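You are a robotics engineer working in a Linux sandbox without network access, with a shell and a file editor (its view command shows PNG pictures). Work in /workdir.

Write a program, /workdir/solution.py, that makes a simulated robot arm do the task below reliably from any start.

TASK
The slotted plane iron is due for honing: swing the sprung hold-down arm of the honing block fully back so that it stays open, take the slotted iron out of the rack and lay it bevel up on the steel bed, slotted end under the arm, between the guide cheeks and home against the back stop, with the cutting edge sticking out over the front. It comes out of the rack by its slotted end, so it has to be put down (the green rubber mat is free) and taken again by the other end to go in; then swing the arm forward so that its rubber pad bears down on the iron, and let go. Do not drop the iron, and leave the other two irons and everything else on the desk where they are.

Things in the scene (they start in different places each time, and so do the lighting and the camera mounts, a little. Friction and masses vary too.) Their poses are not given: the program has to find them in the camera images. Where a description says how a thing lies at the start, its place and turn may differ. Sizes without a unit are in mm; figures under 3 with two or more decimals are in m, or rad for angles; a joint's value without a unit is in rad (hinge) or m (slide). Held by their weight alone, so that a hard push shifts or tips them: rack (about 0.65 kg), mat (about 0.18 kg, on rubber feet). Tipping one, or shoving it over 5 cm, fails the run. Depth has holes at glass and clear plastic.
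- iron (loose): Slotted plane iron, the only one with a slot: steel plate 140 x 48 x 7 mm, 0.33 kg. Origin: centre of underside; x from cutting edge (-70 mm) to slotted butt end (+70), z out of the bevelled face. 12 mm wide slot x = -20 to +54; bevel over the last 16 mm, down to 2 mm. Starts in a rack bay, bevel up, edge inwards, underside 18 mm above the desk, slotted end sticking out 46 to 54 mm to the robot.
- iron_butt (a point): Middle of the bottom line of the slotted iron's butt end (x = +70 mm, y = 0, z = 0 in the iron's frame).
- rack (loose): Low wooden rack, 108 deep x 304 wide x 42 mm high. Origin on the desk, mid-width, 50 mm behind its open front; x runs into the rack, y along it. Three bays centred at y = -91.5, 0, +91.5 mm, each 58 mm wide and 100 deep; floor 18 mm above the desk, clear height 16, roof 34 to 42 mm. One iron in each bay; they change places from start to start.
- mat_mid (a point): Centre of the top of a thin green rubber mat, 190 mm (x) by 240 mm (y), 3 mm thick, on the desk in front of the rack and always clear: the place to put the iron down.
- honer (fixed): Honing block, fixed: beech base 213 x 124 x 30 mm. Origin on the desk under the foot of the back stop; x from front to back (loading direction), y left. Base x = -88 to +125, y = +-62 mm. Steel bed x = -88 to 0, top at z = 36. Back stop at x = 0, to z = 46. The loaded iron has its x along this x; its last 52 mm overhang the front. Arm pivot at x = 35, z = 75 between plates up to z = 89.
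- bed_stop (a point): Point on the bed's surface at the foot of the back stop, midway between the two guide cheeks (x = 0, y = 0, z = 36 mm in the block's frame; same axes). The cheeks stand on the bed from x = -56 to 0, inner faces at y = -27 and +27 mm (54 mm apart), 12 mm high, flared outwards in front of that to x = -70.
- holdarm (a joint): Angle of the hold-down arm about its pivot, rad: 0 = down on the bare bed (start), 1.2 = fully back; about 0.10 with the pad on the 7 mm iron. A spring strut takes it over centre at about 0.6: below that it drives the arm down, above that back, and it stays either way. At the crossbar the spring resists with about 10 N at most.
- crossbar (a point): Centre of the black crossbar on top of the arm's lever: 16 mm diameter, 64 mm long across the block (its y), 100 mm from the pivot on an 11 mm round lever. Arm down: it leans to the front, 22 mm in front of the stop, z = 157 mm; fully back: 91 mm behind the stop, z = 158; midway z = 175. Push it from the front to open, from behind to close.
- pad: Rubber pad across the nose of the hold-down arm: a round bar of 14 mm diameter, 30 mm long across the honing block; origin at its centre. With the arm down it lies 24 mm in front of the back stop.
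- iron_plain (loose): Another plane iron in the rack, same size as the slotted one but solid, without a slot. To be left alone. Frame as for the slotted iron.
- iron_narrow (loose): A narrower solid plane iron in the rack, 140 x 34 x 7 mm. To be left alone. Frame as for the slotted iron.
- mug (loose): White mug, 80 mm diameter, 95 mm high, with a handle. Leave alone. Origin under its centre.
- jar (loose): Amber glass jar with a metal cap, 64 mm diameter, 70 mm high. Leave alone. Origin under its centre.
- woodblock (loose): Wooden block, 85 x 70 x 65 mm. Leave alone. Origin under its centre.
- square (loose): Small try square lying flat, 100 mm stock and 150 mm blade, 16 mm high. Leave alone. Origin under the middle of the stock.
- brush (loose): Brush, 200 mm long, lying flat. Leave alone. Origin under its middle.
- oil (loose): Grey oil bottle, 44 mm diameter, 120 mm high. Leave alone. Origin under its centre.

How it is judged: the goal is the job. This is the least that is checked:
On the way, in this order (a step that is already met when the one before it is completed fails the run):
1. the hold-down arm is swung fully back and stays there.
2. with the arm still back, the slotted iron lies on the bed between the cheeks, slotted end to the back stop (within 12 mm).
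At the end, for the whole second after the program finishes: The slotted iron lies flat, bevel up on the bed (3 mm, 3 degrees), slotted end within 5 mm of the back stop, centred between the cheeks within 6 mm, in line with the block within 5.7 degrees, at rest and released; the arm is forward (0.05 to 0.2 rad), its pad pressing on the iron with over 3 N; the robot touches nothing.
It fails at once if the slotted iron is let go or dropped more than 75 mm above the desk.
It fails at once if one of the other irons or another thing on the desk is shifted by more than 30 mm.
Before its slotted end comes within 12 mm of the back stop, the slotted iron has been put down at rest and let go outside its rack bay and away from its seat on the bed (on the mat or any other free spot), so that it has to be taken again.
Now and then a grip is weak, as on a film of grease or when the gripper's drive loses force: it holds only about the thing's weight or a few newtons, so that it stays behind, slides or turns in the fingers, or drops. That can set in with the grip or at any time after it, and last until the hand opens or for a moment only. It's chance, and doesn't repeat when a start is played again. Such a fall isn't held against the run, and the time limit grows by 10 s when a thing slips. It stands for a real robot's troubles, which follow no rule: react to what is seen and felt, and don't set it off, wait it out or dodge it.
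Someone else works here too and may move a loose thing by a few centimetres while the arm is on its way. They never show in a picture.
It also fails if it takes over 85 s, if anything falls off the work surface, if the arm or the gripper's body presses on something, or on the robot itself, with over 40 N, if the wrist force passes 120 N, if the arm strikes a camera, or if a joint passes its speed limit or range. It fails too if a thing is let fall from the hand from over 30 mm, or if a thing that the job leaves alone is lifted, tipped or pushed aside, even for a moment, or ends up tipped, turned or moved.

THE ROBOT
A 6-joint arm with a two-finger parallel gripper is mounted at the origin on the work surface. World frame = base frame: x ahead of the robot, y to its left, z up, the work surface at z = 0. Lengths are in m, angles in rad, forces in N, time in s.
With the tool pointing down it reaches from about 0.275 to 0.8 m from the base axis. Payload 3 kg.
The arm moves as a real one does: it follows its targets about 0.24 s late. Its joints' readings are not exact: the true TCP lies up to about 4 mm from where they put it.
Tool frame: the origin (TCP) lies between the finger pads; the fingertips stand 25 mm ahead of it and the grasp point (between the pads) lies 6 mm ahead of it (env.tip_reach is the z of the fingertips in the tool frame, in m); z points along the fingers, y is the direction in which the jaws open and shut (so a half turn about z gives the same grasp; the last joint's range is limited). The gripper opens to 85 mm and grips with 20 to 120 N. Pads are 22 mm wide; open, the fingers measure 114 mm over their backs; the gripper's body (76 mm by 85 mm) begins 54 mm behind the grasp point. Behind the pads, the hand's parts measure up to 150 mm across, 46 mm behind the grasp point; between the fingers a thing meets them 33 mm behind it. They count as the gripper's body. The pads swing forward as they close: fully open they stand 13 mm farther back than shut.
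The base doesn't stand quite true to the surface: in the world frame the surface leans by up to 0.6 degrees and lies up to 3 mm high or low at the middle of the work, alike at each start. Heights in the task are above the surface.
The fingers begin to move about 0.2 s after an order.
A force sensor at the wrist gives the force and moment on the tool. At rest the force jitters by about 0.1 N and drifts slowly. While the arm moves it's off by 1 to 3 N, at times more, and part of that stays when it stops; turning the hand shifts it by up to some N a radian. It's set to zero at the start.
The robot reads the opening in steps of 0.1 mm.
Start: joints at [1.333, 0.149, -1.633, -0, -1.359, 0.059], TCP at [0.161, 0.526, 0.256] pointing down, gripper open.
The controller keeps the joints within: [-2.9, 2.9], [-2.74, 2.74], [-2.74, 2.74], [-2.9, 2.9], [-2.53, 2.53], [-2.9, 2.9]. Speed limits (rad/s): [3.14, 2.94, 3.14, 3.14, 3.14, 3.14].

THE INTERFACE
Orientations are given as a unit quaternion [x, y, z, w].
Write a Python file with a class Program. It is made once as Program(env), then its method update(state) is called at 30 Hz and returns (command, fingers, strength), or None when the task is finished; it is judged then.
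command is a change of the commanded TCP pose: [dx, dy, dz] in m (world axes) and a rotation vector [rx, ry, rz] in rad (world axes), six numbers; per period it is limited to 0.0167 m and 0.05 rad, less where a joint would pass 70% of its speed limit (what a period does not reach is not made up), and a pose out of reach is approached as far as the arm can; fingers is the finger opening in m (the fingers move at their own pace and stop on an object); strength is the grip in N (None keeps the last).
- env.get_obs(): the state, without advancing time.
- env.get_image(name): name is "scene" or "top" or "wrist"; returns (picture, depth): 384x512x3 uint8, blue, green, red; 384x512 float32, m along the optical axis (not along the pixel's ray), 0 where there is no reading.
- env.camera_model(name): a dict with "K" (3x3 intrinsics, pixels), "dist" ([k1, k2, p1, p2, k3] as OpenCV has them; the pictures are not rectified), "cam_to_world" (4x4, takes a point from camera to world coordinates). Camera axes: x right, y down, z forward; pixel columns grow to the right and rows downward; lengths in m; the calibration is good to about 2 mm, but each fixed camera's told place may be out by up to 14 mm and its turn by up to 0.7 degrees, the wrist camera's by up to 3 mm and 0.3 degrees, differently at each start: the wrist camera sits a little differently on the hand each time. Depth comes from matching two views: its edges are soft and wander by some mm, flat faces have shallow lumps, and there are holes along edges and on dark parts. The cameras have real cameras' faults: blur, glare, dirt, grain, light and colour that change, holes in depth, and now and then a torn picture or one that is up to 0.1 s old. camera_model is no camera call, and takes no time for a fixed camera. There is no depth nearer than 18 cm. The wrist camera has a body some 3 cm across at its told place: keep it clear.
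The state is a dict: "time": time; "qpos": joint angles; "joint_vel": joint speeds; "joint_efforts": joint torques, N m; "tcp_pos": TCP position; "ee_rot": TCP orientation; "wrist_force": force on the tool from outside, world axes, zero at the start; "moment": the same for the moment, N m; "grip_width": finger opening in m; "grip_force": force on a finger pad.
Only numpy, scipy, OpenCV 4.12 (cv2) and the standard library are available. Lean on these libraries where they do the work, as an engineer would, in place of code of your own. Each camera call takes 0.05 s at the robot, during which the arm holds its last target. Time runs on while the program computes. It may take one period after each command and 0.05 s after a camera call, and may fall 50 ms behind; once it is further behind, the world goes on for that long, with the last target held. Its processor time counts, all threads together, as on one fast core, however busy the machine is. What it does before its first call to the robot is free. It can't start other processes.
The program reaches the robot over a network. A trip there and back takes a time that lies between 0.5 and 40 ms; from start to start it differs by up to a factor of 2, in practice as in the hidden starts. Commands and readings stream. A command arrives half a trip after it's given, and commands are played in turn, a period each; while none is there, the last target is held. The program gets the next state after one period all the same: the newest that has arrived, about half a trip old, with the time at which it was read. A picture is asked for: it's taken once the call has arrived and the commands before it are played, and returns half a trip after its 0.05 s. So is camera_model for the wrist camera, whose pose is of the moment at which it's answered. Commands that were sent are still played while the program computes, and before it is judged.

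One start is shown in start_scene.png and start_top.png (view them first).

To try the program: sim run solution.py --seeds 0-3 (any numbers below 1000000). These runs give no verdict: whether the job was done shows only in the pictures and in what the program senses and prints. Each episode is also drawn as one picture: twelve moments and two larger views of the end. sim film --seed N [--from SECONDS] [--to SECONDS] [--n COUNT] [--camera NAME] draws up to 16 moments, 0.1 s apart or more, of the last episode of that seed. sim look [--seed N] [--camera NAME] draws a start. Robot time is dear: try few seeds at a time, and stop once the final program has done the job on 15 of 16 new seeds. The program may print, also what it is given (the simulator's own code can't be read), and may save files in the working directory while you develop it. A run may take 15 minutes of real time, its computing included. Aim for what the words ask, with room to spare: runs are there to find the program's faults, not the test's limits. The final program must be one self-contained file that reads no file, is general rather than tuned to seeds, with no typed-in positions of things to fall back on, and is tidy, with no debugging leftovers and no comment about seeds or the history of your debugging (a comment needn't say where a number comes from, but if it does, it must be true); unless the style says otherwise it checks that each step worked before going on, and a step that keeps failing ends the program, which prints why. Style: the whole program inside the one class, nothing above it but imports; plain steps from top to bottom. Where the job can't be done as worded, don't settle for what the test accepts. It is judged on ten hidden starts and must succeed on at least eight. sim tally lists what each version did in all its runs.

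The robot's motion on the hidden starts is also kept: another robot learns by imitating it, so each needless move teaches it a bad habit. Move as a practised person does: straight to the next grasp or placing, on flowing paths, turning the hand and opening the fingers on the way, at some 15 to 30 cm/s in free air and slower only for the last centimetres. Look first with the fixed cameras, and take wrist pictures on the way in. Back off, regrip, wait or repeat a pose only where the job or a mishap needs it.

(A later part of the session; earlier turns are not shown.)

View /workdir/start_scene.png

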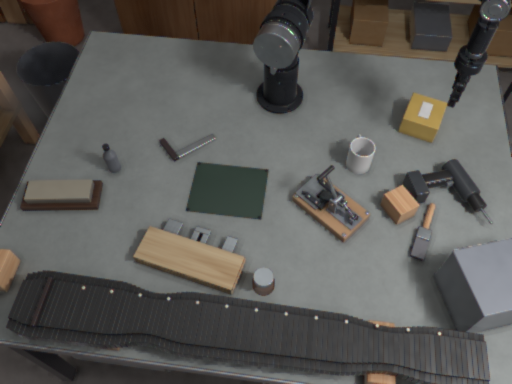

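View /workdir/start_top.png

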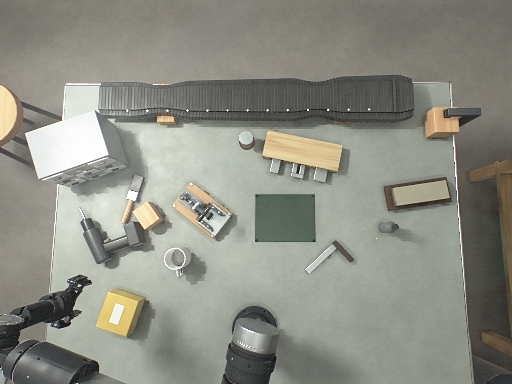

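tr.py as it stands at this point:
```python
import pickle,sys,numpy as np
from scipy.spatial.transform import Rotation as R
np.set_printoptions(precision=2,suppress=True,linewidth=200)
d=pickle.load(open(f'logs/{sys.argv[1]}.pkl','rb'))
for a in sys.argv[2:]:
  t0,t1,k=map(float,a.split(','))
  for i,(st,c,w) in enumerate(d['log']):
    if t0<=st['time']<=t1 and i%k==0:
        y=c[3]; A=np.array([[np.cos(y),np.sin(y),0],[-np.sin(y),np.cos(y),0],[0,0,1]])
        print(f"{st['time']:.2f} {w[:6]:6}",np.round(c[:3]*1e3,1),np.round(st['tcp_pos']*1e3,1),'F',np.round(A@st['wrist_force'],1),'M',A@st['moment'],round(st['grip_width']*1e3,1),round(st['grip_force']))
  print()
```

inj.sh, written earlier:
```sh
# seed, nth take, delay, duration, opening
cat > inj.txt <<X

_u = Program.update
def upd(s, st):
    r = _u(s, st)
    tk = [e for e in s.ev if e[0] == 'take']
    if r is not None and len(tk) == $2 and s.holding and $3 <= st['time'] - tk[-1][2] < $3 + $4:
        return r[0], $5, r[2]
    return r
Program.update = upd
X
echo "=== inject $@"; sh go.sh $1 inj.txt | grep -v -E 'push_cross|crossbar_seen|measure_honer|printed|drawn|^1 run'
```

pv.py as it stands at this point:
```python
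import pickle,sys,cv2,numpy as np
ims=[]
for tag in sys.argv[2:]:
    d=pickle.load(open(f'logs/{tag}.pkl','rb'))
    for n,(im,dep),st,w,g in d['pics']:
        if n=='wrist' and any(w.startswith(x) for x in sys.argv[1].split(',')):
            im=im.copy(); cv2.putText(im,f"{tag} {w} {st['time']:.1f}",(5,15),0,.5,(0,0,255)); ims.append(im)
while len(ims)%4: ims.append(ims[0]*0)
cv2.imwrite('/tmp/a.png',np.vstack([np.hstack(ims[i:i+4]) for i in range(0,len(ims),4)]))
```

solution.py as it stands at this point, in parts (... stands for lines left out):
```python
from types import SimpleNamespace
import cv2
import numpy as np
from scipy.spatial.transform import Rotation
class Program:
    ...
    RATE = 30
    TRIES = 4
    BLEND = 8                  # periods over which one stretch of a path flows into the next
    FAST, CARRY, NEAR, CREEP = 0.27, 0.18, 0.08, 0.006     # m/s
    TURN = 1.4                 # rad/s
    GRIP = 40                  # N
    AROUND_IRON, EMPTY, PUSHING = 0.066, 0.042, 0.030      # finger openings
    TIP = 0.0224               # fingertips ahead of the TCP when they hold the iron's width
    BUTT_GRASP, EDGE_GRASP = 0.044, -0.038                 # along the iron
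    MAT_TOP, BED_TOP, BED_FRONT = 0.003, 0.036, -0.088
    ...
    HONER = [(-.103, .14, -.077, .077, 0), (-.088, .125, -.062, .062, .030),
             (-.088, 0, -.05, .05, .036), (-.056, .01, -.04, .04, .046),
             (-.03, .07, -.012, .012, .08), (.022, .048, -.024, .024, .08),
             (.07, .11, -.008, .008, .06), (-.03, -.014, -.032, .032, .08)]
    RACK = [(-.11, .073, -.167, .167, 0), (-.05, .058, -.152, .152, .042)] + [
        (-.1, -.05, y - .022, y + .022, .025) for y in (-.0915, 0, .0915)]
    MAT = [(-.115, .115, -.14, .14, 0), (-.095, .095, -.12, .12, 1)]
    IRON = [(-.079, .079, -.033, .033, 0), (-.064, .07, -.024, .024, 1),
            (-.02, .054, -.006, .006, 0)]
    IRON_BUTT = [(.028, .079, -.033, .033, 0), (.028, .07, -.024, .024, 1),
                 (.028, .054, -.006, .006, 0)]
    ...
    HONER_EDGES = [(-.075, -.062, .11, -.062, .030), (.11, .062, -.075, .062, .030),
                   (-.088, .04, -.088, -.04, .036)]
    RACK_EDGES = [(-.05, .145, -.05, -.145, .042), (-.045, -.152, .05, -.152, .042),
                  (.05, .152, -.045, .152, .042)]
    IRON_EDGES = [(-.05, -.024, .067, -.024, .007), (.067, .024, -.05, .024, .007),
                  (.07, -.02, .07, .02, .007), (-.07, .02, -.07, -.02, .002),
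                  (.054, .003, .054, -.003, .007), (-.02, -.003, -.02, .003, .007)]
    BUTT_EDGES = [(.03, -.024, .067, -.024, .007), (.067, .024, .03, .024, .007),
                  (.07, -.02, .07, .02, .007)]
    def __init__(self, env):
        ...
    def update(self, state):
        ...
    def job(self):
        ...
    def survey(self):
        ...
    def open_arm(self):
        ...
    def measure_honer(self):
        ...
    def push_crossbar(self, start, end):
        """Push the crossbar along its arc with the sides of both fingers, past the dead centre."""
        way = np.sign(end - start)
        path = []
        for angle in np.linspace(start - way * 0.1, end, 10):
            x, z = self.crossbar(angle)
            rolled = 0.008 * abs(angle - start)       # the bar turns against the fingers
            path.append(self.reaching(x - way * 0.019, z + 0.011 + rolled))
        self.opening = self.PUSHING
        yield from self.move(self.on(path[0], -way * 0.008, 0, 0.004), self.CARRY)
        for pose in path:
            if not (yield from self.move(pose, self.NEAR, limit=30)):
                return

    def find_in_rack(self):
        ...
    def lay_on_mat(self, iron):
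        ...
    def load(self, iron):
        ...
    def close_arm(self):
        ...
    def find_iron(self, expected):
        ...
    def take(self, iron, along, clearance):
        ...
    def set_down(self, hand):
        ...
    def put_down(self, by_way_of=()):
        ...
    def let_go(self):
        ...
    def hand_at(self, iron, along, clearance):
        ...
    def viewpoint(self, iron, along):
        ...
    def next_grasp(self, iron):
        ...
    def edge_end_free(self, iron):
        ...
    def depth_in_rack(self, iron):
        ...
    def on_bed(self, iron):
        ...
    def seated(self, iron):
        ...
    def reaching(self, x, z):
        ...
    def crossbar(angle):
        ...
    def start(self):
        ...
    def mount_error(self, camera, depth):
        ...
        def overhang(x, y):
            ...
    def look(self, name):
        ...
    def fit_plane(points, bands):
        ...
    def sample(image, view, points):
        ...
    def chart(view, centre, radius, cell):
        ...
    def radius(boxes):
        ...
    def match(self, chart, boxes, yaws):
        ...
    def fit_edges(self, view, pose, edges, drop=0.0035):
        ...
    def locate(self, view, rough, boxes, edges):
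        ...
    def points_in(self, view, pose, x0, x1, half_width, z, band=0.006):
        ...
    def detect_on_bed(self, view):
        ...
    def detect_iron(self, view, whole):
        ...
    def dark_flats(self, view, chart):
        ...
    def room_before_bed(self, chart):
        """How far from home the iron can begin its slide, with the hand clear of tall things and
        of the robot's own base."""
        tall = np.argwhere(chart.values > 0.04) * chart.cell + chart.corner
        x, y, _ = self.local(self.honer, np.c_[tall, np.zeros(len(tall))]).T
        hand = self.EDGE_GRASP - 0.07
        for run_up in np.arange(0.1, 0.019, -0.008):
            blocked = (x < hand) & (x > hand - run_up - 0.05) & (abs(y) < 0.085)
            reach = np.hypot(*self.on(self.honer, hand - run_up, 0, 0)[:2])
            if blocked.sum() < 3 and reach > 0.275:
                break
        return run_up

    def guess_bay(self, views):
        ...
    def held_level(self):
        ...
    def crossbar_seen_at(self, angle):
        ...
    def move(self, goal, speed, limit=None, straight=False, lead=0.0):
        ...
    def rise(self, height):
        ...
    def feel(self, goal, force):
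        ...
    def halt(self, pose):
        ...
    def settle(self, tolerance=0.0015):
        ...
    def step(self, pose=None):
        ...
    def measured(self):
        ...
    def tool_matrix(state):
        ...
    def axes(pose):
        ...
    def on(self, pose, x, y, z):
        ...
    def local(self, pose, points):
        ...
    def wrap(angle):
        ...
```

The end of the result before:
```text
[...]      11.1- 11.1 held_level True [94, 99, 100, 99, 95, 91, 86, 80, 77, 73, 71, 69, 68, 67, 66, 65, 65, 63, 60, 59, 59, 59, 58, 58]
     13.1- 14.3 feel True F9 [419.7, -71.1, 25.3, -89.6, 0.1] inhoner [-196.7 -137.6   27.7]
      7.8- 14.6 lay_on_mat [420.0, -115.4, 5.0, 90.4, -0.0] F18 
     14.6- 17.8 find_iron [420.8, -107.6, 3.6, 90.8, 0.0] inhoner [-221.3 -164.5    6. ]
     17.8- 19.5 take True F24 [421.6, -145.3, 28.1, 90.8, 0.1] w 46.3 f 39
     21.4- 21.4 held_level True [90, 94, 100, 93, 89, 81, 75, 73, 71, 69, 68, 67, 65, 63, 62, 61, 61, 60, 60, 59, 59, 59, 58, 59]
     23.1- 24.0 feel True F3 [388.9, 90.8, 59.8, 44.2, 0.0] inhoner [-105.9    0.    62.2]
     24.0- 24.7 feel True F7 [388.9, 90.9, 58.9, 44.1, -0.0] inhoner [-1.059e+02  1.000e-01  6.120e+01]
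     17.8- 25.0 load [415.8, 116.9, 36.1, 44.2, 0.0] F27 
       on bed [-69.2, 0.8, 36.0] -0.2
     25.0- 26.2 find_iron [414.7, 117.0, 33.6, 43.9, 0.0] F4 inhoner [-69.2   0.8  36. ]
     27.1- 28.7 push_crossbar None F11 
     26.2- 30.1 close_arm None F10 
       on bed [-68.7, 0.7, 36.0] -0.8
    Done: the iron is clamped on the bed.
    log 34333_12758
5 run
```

```bash
cd /workdir; sim film --seed 137 --from 19.5 --to 25 --n 16 --camera scene; sim film --seed 133 --from 9.4 --to 12 --n 16 --camera scene; python3 tr.py 34333_12758 9.2,11.6,3 2.9,4.9,3;  python3 tr.py 31708_12699 2.6,4.4,3; ls -t pics | head -8
```

View /workdir/pics/part_137_0.png

```text
picture: /workdir/pics/part_1_137.png
picture: /workdir/pics/part_2_133.png
9.29 lay_on [ 534.5 -398.    41.6] [ 534.7 -398.    42.2] F [-0.  -0.7  8.1] M [0.02 0.01 0.03] 46.4 44
9.39 lay_on [ 534.5 -398.    43.4] [ 534.7 -398.    42.2] F [-0.1 -1.1  8.6] M [-0.05  0.03  0.01] 46.4 44
9.49 lay_on [ 534.5 -398.    46.5] [ 534.7 -398.    42.2] F [ 0.1 -0.9  8.7] M [-0.06  0.02  0.01] 46.4 44
9.59 lay_on [ 531.9 -397.2   49.2] [ 534.7 -398.    42.2] F [ 0.1 -1.   8.5] M [-0.06  0.02  0.02] 46.4 44
9.69 lay_on [ 525.6 -394.9   50.5] [ 534.7 -398.    42.2] F [ 0.  -1.   8.6] M [-0.05  0.02  0.01] 46.4 44
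9.79 lay_on [ 515.9 -391.4   50.6] [ 534.2 -397.6   42.5] F [ 3.6 -1.5  3.8] M [-0.14 -0.49  0.02] 46.4 43
9.89 lay_on [ 505.7 -387.9   50.6] [ 529.8 -394.6   42.9] F [ 1.3 -0.8 -2.5] M [-0.06 -0.11  0.03] 46.4 43
9.99 lay_on [ 495.3 -384.9   50.6] [ 522.2 -389.8   45.1] F [ 2.6 -6.6 -3.4] M [-1.08 -0.2  -0.39] 46.4 43
10.09 lay_on [ 484.8 -382.1   50.6] [ 514.  -385.9   48. ] F [ 2.2 -2.9 -3.4] M [-0.38  0.06 -0.17] 46.4 42
10.19 lay_on [ 474.4 -379.3   50.6] [ 504.8 -383.    49.2] F [ 1.2 -0.6 -4. ] M [-0.04  0.13  0.02] 46.4 43
10.29 lay_on [ 464.  -376.4   50.6] [ 494.6 -379.9   49.3] F [ 1.1 -1.3 -3.8] M [0.   0.15 0.03] 46.4 43
10.39 lay_on [ 453.6 -373.3   50.6] [ 484.2 -377.1   49.3] F [ 1.  -0.8 -3.7] M [-0.01  0.13  0.03] 46.4 43
10.49 lay_on [ 444.  -368.5   50.9] [ 473.8 -374.3   49.3] F [ 1.3 -0.7 -3.2] M [-0.    0.14  0.03] 46.4 43
10.59 lay_on [ 436.  -360.5   52.8] [ 463.4 -371.4   49.4] F [ 0.9 -1.4 -3.8] M [-0.02  0.15  0.02] 46.4 43
10.69 lay_on [ 429.4 -350.2   56.8] [ 453.3 -367.6   49.5] F [ 0.6 -1.2 -4.3] M [-0.05  0.14  0.03] 46.4 43
10.79 lay_on [ 424.  -338.9   61.3] [ 444.1 -361.7   50.5] F [ 1.3 -0.7 -3.5] M [0.01 0.13 0.03] 46.4 42
10.89 lay_on [ 420.9 -324.8   63.7] [ 435.  -355.1   52.9] F [ 0.8 -0.7 -4.7] M [0.01 0.14 0.05] 46.4 42
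10.99 lay_on [ 420.1 -307.8   63.9] [ 426.9 -347.2   56.6] F [ 0.6 -1.8 -3.7] M [-0.09  0.15  0.03] 46.4 43
11.09 lay_on [ 420.  -289.9   63.4] [ 421.8 -335.8   59.9] F [ 0.9 -1.2 -3.7] M [-0.08  0.14  0.03] 46.4 43
11.28 lay_on [ 420.  -271.9   62.8] [ 418.1 -308.5   62.4] F [ 0.6  0.3 -3.7] M [0.03 0.2  0.03] 46.4 43
11.38 lay_on [ 420.  -254.    62.3] [ 417.5 -296.7   62.6] F [ 1.4 -1.  -4.3] M [-0.06  0.13  0.03] 46.4 43
11.47 lay_on [ 419.9 -236.    61.8] [ 417.5 -284.2   62.3] F [ 1.5 -1.6 -3.3] M [-0.07  0.1   0.04] 46.4 43
11.57 lay_on [ 419.9 -218.1   61.3] [ 417.2 -268.7   61.8] F [ 1.3 -0.2 -3.5] M [-0.06  0.12  0.03] 46.4 43

3.03 push_c [426.8 112.6 207.9] [426.4 112.4 210.5] F [ 0.3 -0.3  0.1] M [-0.    0.    0.01] 85.0 0
3.13 push_c [426.3 115.  199.3] [426.7 112.3 210.5] F [ 0.3 -0.3  0.1] M [ 0.   -0.    0.01] 85.0 0
3.23 push_c [425.4 119.3 184.4] [427.4 112.5 210. ] F [-0.  -0.2  0.2] M [0.   0.01 0.01] 84.5 0
3.33 push_c [425.7 124.  170.9] [430.  113.4 207.8] F [ 0.4 -0.3  1. ] M [-0.01 -0.01  0.  ] 71.6 0
3.43 push_c [428.  128.4 163.5] [430.6 114.9 198.4] F [ 1.1 -0.5  0.8] M [-0.02 -0.    0.01] 57.3 0
3.53 push_c [432.  132.6 163.4] [428.5 118.6 184.1] F [-0.2 -0.2 -0.1] M [0.   0.02 0.01] 42.1 0
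3.63 push_c [436.4 136.9 166.7] [428.1 123.3 172.7] F [ 0.2 -0.3  0.3] M [0.01 0.01 0.01] 30.2 0
3.73 push_c [441.  141.3 171. ] [428.3 127.6 165.6] F [ 0.2 -0.7 -0. ] M [-0.   -0.02  0.01] 30.0 0
3.83 push_c [445.7 145.9 175.1] [429.8 131.6 163.2] F [-0.7 -0.4 -0.9] M [0.01 0.03 0.  ] 30.0 0
3.93 push_c [450.7 150.7 178.6] [435.9 136.8 167. ] F [-16.2   3.8   8.1] M [0.79 2.94 0.09] 30.0 8
4.03 push_c [455.7 155.6 181.6] [439.8 140.7 170.7] F [-18.3   1.8  11.2] M [0.42 3.2  0.1 ] 30.0 9
4.13 push_c [460.9 160.7 184.1] [444.6 145.4 174.7] F [-17.8   4.5  13.8] M [0.84 3.08 0.13] 30.0 9
4.23 push_c [466.2 165.8 186.1] [449.9 150.6 178.5] F [-16.    6.   14.5] M [1.2  2.68 0.13] 30.0 8
4.33 push_c [471.6 171.  187.5] [455.6 156.  181.6] F [-10.7   4.7   9.3] M [1.07 1.85 0.11] 30.0 5
4.43 push_c [476.9 176.2 188.3] [461.4 161.4 183.8] F [-7.4  4.2  5.4] M [0.84 1.24 0.1 ] 30.0 4
4.53 push_c [482.3 181.4 188.6] [467.  166.8 185.5] F [-4.   2.8  2.5] M [0.67 0.75 0.08] 30.0 2
4.63        [486.5 185.5 191.5] [472.6 172.1 186.7] F [-2.4  1.6 -1.1] M [0.32 0.34 0.05] 30.0 1
4.73        [487.9 183.4 200.1] [478.3 177.3 187.9] F [ 0.2 -0.1 -0.1] M [0.   0.02 0.01] 30.0 0
4.83        [488.  169.4 207.5] [483.1 181.8 190. ] F [ 0.3 -0.5 -0.2] M [ 0.01 -0.03  0.01] 30.0 0

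2.61 push_c [395.4 238.  203.5] [391.9 237.1 210.3] F [ 0.  -0.7  0.1] M [0.01 0.01 0.02] 85.0 0
2.71 push_c [400.5 240.2 191.9] [392.3 237.1 209.6] F [-0.3 -0.8  0.3] M [0.01 0.01 0.01] 85.0 0
2.81 push_c [407.3 243.2 176.9] [394.  237.7 206.4] F [-0.6 -1.   0.4] M [0.02 0.02 0.01] 75.1 0
2.91 push_c [413.3 246.4 166.1] [397.5 239.2 198.4] F [ 0.2 -1.   0.6] M [0.02 0.01 0.  ] 61.0 0
3.01 push_c [418.7 249.8 161.7] [402.  240.9 185.6] F [ 0.2 -1.   0.3] M [ 0.01 -0.    0.01] 46.0 0
3.11 push_c [423.5 253.3 163.1] [407.1 243.2 173.3] F [-0.  -0.7 -0.7] M [0.01 0.02 0.02] 31.0 0
3.21 push_c [428.5 256.9 167.1] [413.2 246.6 166.3] F [ 0.1 -0.3  0.5] M [ 0.02 -0.    0.02] 30.0 0
3.31 push_c [433.8 260.7 171.3] [418.9 250.3 164.4] F [ 0.1 -0.5 -0.2] M [0.01 0.   0.02] 30.0 0
3.41 push_c [439.2 264.6 175.2] [425.  254.6 166.2] F [-2.3 -1.  -1.9] M [0.   1.1  0.09] 30.0 4
3.51 push_c [444.8 268.7 178.6] [428.4 256.9 168.9] F [-19.7   3.3  11.2] M [0.73 3.42 0.18] 30.0 10
3.61 push_c [450.6 272.9 181.4] [433.5 260.6 172.9] F [-21.9   7.9  18.7] M [1.65 3.85 0.25] 30.0 11
3.71 push_c [456.5 277.2 183.7] [440.  265.1 177. ] F [-16.6   9.1  13.2] M [2.04 2.87 0.27] 30.0 8
3.81 push_c [462.5 281.5 185.5] [446.6 269.7 180.2] F [-12.2   7.    9.8] M [1.44 2.09 0.24] 30.0 6
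3.91 push_c [468.5 285.9 186.7] [453.  274.  182.7] F [-8.1  5.3  5.8] M [1.22 1.44 0.22] 30.0 4
4.01 push_c [474.6 290.3 187.4] [459.3 278.4 184.6] F [-5.6  3.9  1.6] M [0.93 0.92 0.17] 30.0 3
4.11 push_c [480.6 294.7 187.4] [465.6 282.7 186.1] F [-2.9  2.5 -0.7] M [0.54 0.51 0.1 ] 30.0 1
4.21        [484.1 297.2 193.4] [471.7 286.9 187.2] F [-0.9  0.2 -0.6] M [0.11 0.17 0.04] 30.0 0
4.31        [484.9 291.  201.6] [477.6 290.9 188.2] F [ 1.1 -0.5 -0.3] M [ 0.02 -0.01  0.01] 30.0 0

part_2_133.png
part_1_137.png
film_108_137.png
film_108_133.png
film_108_125.png
film_108_105.png
film_108_100.png
film_23_4.png
```

```text
The path /workdir/pics/part_137_0.png does not exist. Please provide a valid path.
```

View /workdir/pics/part_1_137.png

View /workdir/pics/film_108_137.png

View /workdir/pics/part_2_133.png

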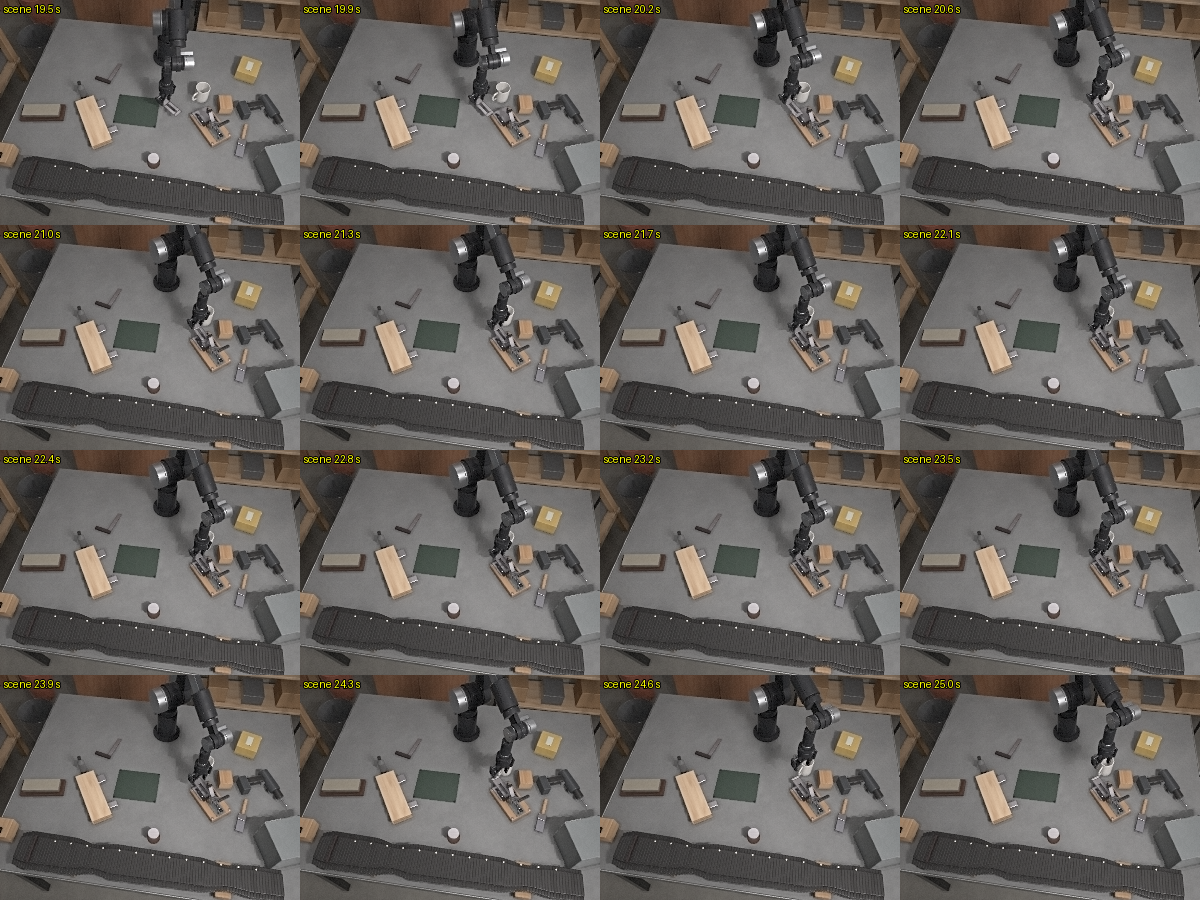

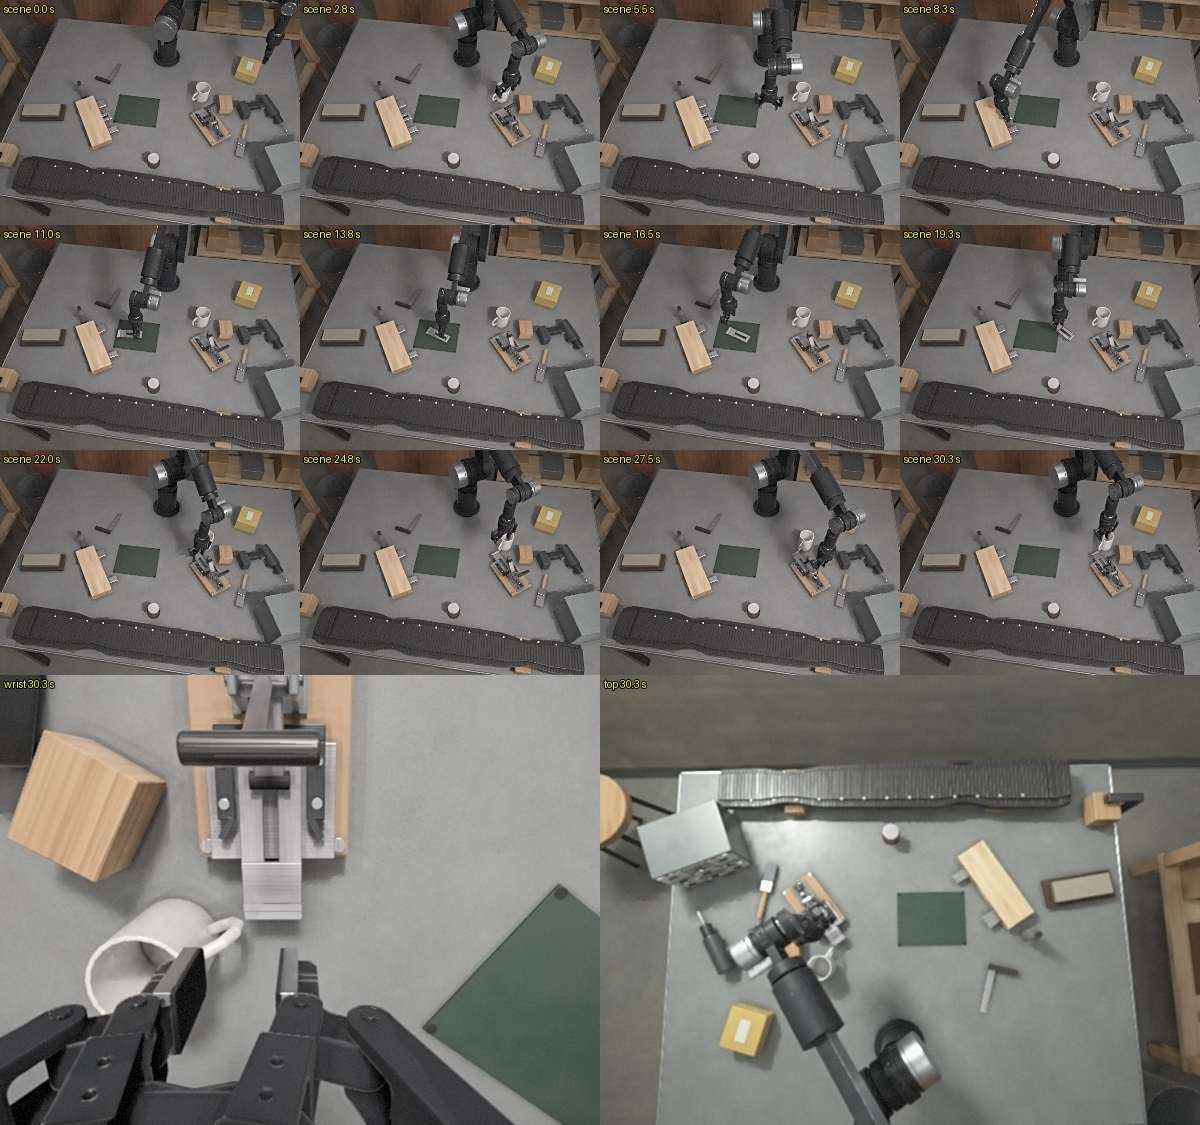

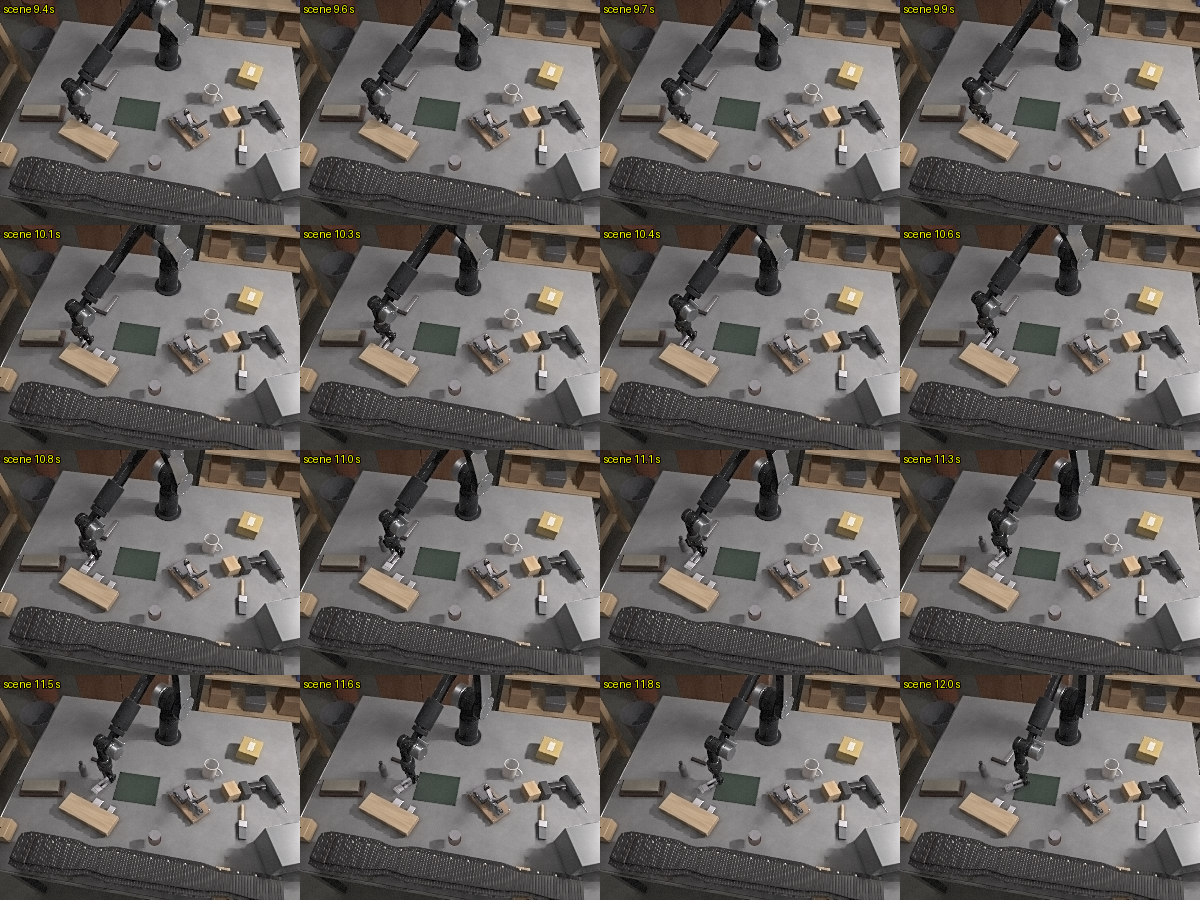

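```bash
cd /workdir; sed -i 's/np.arange(0.1, 0.019, -0.008)/np.arange(0.1, 0.003, -0.008)/; s/rolled = 0.008 \* abs/rolled = 0.012 * abs/; s/z + 0.011 + rolled/z + 0.009 + rolled/' solution.py
cat >> wrap.txt <<'E'
_j = Base.job
def _job(s):
    home = s.measured()
    try: yield from _j(s)
    except RuntimeError as e: print('STOPPED', e)
    yield from s.rise(0.25); home[3] = s.command[3]
    yield from s.move(home, 0.35); s.where = 'end'; s.env.get_image('top'); s.env.get_image('scene')
Program.job = _job
E
cat > df.py <<'E'
import pickle,sys,cv2,numpy as np,glob,os
fs=sorted(glob.glob('logs/*'),key=os.path.getmtime)[-int(sys.argv[1]):]; ims=[]
for f in fs:
    d=pickle.load(open(f,'rb')); T=[p[1][0] for p in d['pics'] if p[0]=='top']
    a,b=[cv2.GaussianBlur(cv2.cvtColor(x,cv2.COLOR_BGR2GRAY).astype('f4'),(0,0),.7) for x in (T[0],T[-1])]; b*=np.median(a/(b+1e-3))
    o=cv2.resize(np.clip(np.dstack([b,b,a]),0,255).astype('u1')[115:300,115:405],None,fx=1.7,fy=1.7,interpolation=cv2.INTER_CUBIC); cv2.putText(o,f[5:-4],(5,15),0,.5,(0,0,255)); ims.append(o)
while len(ims)%4: ims.append(ims[0]*0)
cv2.imwrite('/tmp/a.png',np.vstack([np.hstack(ims[i:i+4]) for i in range(0,len(ims),4)]))
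E
sed -i "s/grep -v -E 'push/grep -v -E 'peaks_|feel|push/" inj.sh
sh inj.sh 137 9 0 0 0; sh inj.sh 101 2 2.75 0.3 0.051; sh inj.sh 128 2 1.9 0.2 0.0485; sh inj.sh 102 1 0 9 0.0482; sh inj.sh 106 2 0.0 9 0.04795; sh inj.sh 107 2 2.6 9 0.0479;  python3 df.py 6
```

View /tmp/a.png

```text
=== inject 137 9 0 0 0
seed 137: ran (31.49 s, 0.1 s of it while the program computed)
  peaks (forces smoothed over 0.04 s; joint_speed as a share of its limit): {'wrist_N': 26.11, 'joint_speed': 0.5}
      6.4-  7.2 find_in_rack [521.3, -315.7, 19.1, 122.2, 0.0] rack [535.8, -339.3, 0.8, -57.8, 0.0]
      7.2-  8.7 take True [498.1, -278.5, 41.1, -57.8, 0.1] w 46.5 f 44
     10.4- 10.4 held_level True [99, 100, 99, 95, 90, 84, 80, 77, 74, 72, 70, 69, 68, 67, 66, 64, 63, 62, 62, 61, 60, 60, 58, 57]
      7.2- 13.1 lay_on_mat [419.2, -116.0, 4.9, 70.5, -0.0] F18 
     13.1- 16.3 find_iron [421.4, -108.9, 3.5, 69.0, 0.0] inhoner [-258.6 -291.6    6.8]
     16.3- 17.9 take True [408.3, -144.0, 28.0, 69.0, 0.1] w 46.3 f 41
     20.8- 20.8 held_level True [94, 99, 100, 98, 94, 92, 92, 91, 90, 88, 86, 84, 81, 78, 75, 74, 73, 73, 73, 72, 73, 72, 72, 73]
     16.3- 23.5 load [400.4, 236.2, 34.1, 36.0, 0.0] F26 
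       on bed [-72.6, 0.1, 36.0] -0.1
     23.5- 24.8 find_iron [400.4, 236.4, 32.6, 35.9, 0.0] F3 inhoner [-72.6   0.1  36. ]
     24.8- 28.7 close_arm None F9 
       on bed [-72.2, 0.3, 36.0] -0.3
    Done: the iron is clamped on the bed.
    log 31708_12699
=== inject 101 2 2.75 0.3 0.051
seed 101: ran (40.1 s, 0.12 s of it while the program computed)
  peaks (forces smoothed over 0.04 s; joint_speed as a share of its limit): {'wrist_N': 24.65, 'joint_speed': 0.47}
      6.2-  7.0 find_in_rack [579.6, -191.1, 18.4, 163.8, 0.0] rack [636.2, -111.1, 0.7, -16.2, 0.0]
      7.0-  8.5 take True [537.6, -178.7, 40.3, -16.2, 0.1] w 46.8 f 29
     10.2- 10.2 held_level True [98, 98, 100, 94, 90, 83, 79, 74, 71, 68, 66, 64, 62, 61, 59, 58, 57, 56, 56, 54, 51, 48, 46, 46]
      7.0- 13.1 lay_on_mat [421.2, -123.8, 5.1, 92.7, -0.0] F21 
     13.1- 16.3 find_iron [421.5, -118.2, 3.7, 93.0, 0.0] F4 inhoner [-255.  -182.2    5.9]
     16.3- 18.0 take True F24 [423.9, -155.8, 28.1, 93.0, 0.1] w 46.3 f 39
     20.0- 20.0 held_level True [91, 95, 100, 97, 93, 86, 79, 74, 72, 68, 65, 63, 61, 60, 59, 58, 57, 56, 55, 55, 54, 53, 53, 53]
     16.3- 23.0 load [420.7, 140.2, 37.4, 45.3, 0.0] F25 
     23.0- 25.6 find_iron [372.3, 89.8, 18.0, 45.4, 15.7] inhoner [-141.7   -1.    20.2]
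     25.6- 27.3 take True F17 [342.5, 58.2, 30.9, 45.2, 15.8] w 46.3 f 39
     28.2- 28.2 held_level True [91, 96, 100, 95, 90, 82, 76, 73, 70, 66, 64, 62, 61, 59, 58, 57, 55, 55, 54, 53, 52, 52, 51, 51]
     25.6- 31.9 load [422.4, 141.8, 35.7, 45.3, 0.0] F17 
       on bed [-68.4, 0.9, 36.0] 0.4
     31.9- 33.2 find_iron [422.5, 143.3, 33.8, 45.7, 0.0] F5 inhoner [-68.4   0.9  36. ]
     33.2- 37.0 close_arm None F9 
       on bed [-67.7, 0.8, 36.0] 0.1
    Done: the iron is clamped on the bed.
    log 33083_12358
=== inject 128 2 1.9 0.2 0.0485
seed 128: ran (40.66 s, 0.11 s of it while the program computed)
  peaks (forces smoothed over 0.04 s; joint_speed as a share of its limit): {'wrist_N': 27.39, 'joint_speed': 0.5}
      6.7-  7.4 find_in_rack [633.9, -238.2, 18.3, 170.7, 0.0] rack [666.8, -240.3, -0.6, -9.3, 0.0]
      7.4-  8.9 take True [590.5, -231.7, 38.6, -9.3, -0.1] w 46.8 f 33
     10.6- 10.6 held_level True [100, 98, 97, 91, 86, 80, 75, 72, 68, 66, 63, 62, 59, 57, 56, 55, 53, 51, 48, 46, 46, 46, 45, 45]
      7.4- 13.3 lay_on_mat [429.2, -127.0, 4.1, 85.2, -0.0] F15 
     13.3- 16.8 find_iron [431.9, -122.3, 3.4, 86.6, 0.0] inhoner [-149.2 -294.8    6.3]
     16.8- 18.4 take True F27 [430.0, -161.1, 27.8, 86.7, -0.1] w 46.4 f 39
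     21.3- 21.3 held_level True [94, 91, 91, 95, 96, 95, 95, 96, 95, 93, 92, 93, 95, 95, 95, 95, 95, 97, 99, 100, 99, 98, 96, 93]
    The iron slipped or met something; it will be taken afresh.
     21.4- 21.8 put_down [359.1, 171.6, 54.6, 28.3, -0.1] 
     16.8- 21.8 load [359.1, 171.6, 54.6, 28.3, -0.1] F28 
     21.8- 23.8 find_iron [337.6, 118.1, 24.7, 30.1, 22.3] inhoner [-118.8  -38.4   27.6]
     23.8- 26.9 take True [303.3, 96.9, 32.7, 30.1, 22.2] w 46.8 f 29
     28.1- 28.1 held_level True [95, 100, 94, 93, 87, 81, 75, 71, 67, 66, 63, 62, 62, 61, 62, 61, 61, 61, 60, 59, 59, 57, 55, 56]
     23.8- 32.6 load [366.4, 177.1, 33.6, 28.2, 0.0] F27 
       on bed [-69.9, 0.9, 36.0] -0.3
     32.6- 34.0 find_iron [362.1, 175.8, 33.1, 27.8, 0.0] F5 inhoner [-69.9   0.9  36. ]
     34.0- 37.8 close_arm None F10 
       on bed [-68.7, 0.6, 36.0] -0.5
    Done: the iron is clamped on the bed.
    log 36105_12785
=== inject 102 1 0 9 0.0482
seed 102: ran (20.21 s, 0.11 s of it while the program computed)
  peaks (forces smoothed over 0.04 s; joint_speed as a share of its limit): {'wrist_N': 16.13, 'joint_speed': 0.31}
      6.6-  7.4 find_in_rack [593.1, -294.3, 17.3, 153.5, 0.0] rack [658.8, -224.2, -1.7, -26.5, 0.0]
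      7.4-  8.9 take True [554.0, -274.6, 39.2, -26.5, 0.1] w 46.6 f 44
     10.6- 10.6 held_level False [87, 89, 91, 91, 91, 91, 90, 90, 90, 89, 89, 89, 91, 92, 92, 95, 95, 95, 95, 96, 96, 98, 99, 100]
    The iron slipped or met something; it will be taken afresh.
     10.6- 12.5 put_down [472.1, -199.0, 4.4, 136.0, -0.0] F16 
      7.4- 12.5 lay_on_mat [472.1, -199.0, 4.4, 136.0, -0.0] F16 
       no iron {} (True,) 0.8019578456878662
       no iron {} (True,) 0.5535587072372437
       no iron {} (True,) 0.6017315983772278
    STOPPED the slotted iron is lost from sight
    log 33285_12812
=== inject 106 2 0.0 9 0.04795
seed 106: ran (31.95 s, 0.11 s of it while the program computed)
  peaks (forces smoothed over 0.04 s; joint_speed as a share of its limit): {'wrist_N': 25.8, 'joint_speed': 0.46}
      6.3-  7.1 find_in_rack [636.4, -151.4, 16.9, 172.3, 0.0] rack [666.3, -154.6, -2.2, -7.7, 0.0]
      7.1-  8.6 take True [593.1, -145.3, 38.9, -7.7, 0.1] w 46.5 f 44
     10.3- 10.3 held_level True [98, 99, 100, 95, 91, 87, 82, 78, 75, 71, 68, 65, 63, 60, 58, 57, 55, 54, 53, 52, 51, 50, 50, 49]
      7.1- 12.9 lay_on_mat [419.1, -126.6, 4.4, 92.2, -0.0] F18 
     12.9- 16.1 find_iron [418.9, -121.5, 2.7, 91.2, 0.0] F4 inhoner [-321.4  -87.8    6. ]
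     16.1- 17.8 take True [420.1, -159.2, 27.2, 91.2, 0.1] w 46.5 f 40
     19.6- 19.6 held_level True [100, 98, 98, 97, 97, 96, 95, 96, 95, 93, 94, 95, 96, 97, 95, 95, 95, 96, 94, 97, 97, 97, 97, 97]
     16.1- 24.8 load [568.1, 111.4, 31.6, 38.8, 0.0] F26 
       no iron {} (True,) 0.5671966075897217
       no iron {} (True,) 0.5920578241348267
       no iron {} (True,) 0.5953757166862488
       no iron {} (True,) 0.6129496693611145
    STOPPED the slotted iron is lost from sight
    log 32578_12637
=== inject 107 2 2.6 9 0.0479
seed 107: ran (41.28 s, 0.12 s of it while the program computed)
  peaks (forces smoothed over 0.04 s; joint_speed as a share of its limit): {'wrist_N': 27.52, 'joint_speed': 0.48}
      6.1-  6.9 find_in_rack [579.7, -125.5, 18.4, 191.2, 0.0] rack [630.5, -211.1, -1.5, 11.2, 0.0]
      6.9-  8.4 take True [536.6, -134.7, 40.3, 11.1, 0.1] w 46.4 f 45
     10.1- 10.1 held_level True [100, 99, 99, 93, 88, 82, 77, 73, 69, 67, 65, 63, 62, 61, 59, 59, 58, 58, 57, 56, 55, 54, 54, 53]
      6.9- 12.7 lay_on_mat [416.7, -118.6, 5.7, 106.1, -0.0] F18 
     12.7- 15.9 find_iron [415.8, -112.0, 4.5, 105.7, 0.0] F4 inhoner [-320.4 -207.7    6.9]
     15.9- 17.4 take True [426.4, -148.5, 29.1, 105.7, 0.0] w 46.1 f 40
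     19.7- 19.7 held_level True [88, 96, 97, 100, 95, 92, 85, 81, 75, 70, 65, 62, 58, 56, 54, 54, 53, 52, 51, 51, 50, 49, 48, 47]
     15.9- 25.0 load [428.3, 221.7, 28.6, 49.4, 0.0] F25 
     25.0- 27.7 find_iron [361.9, 146.6, -1.7, 50.2, 0.0] F3 inhoner [-159.2    1.5    0.6]
     27.7- 29.3 take True [338.1, 117.6, 22.8, 50.3, 0.1] w 46.4 f 39
     29.9- 29.9 held_level True [92, 100, 97, 97, 90, 85, 79, 74, 68, 64, 60, 56, 53, 52, 52, 52, 51, 51, 50, 49, 49, 48, 48, 47]
     27.7- 33.3 load [421.4, 213.7, 35.4, 49.4, 0.0] F28 
       on bed [-69.6, 0.9, 36.0] -0.3
     33.3- 34.6 find_iron [420.7, 214.1, 33.6, 49.1, 0.0] inhoner [-69.6   0.9  36. ]
     34.6- 38.4 close_arm None F9 
       on bed [-68.6, 0.9, 36.0] -0.5
    Done: the iron is clamped on the bed.
    log 32096_12654
```

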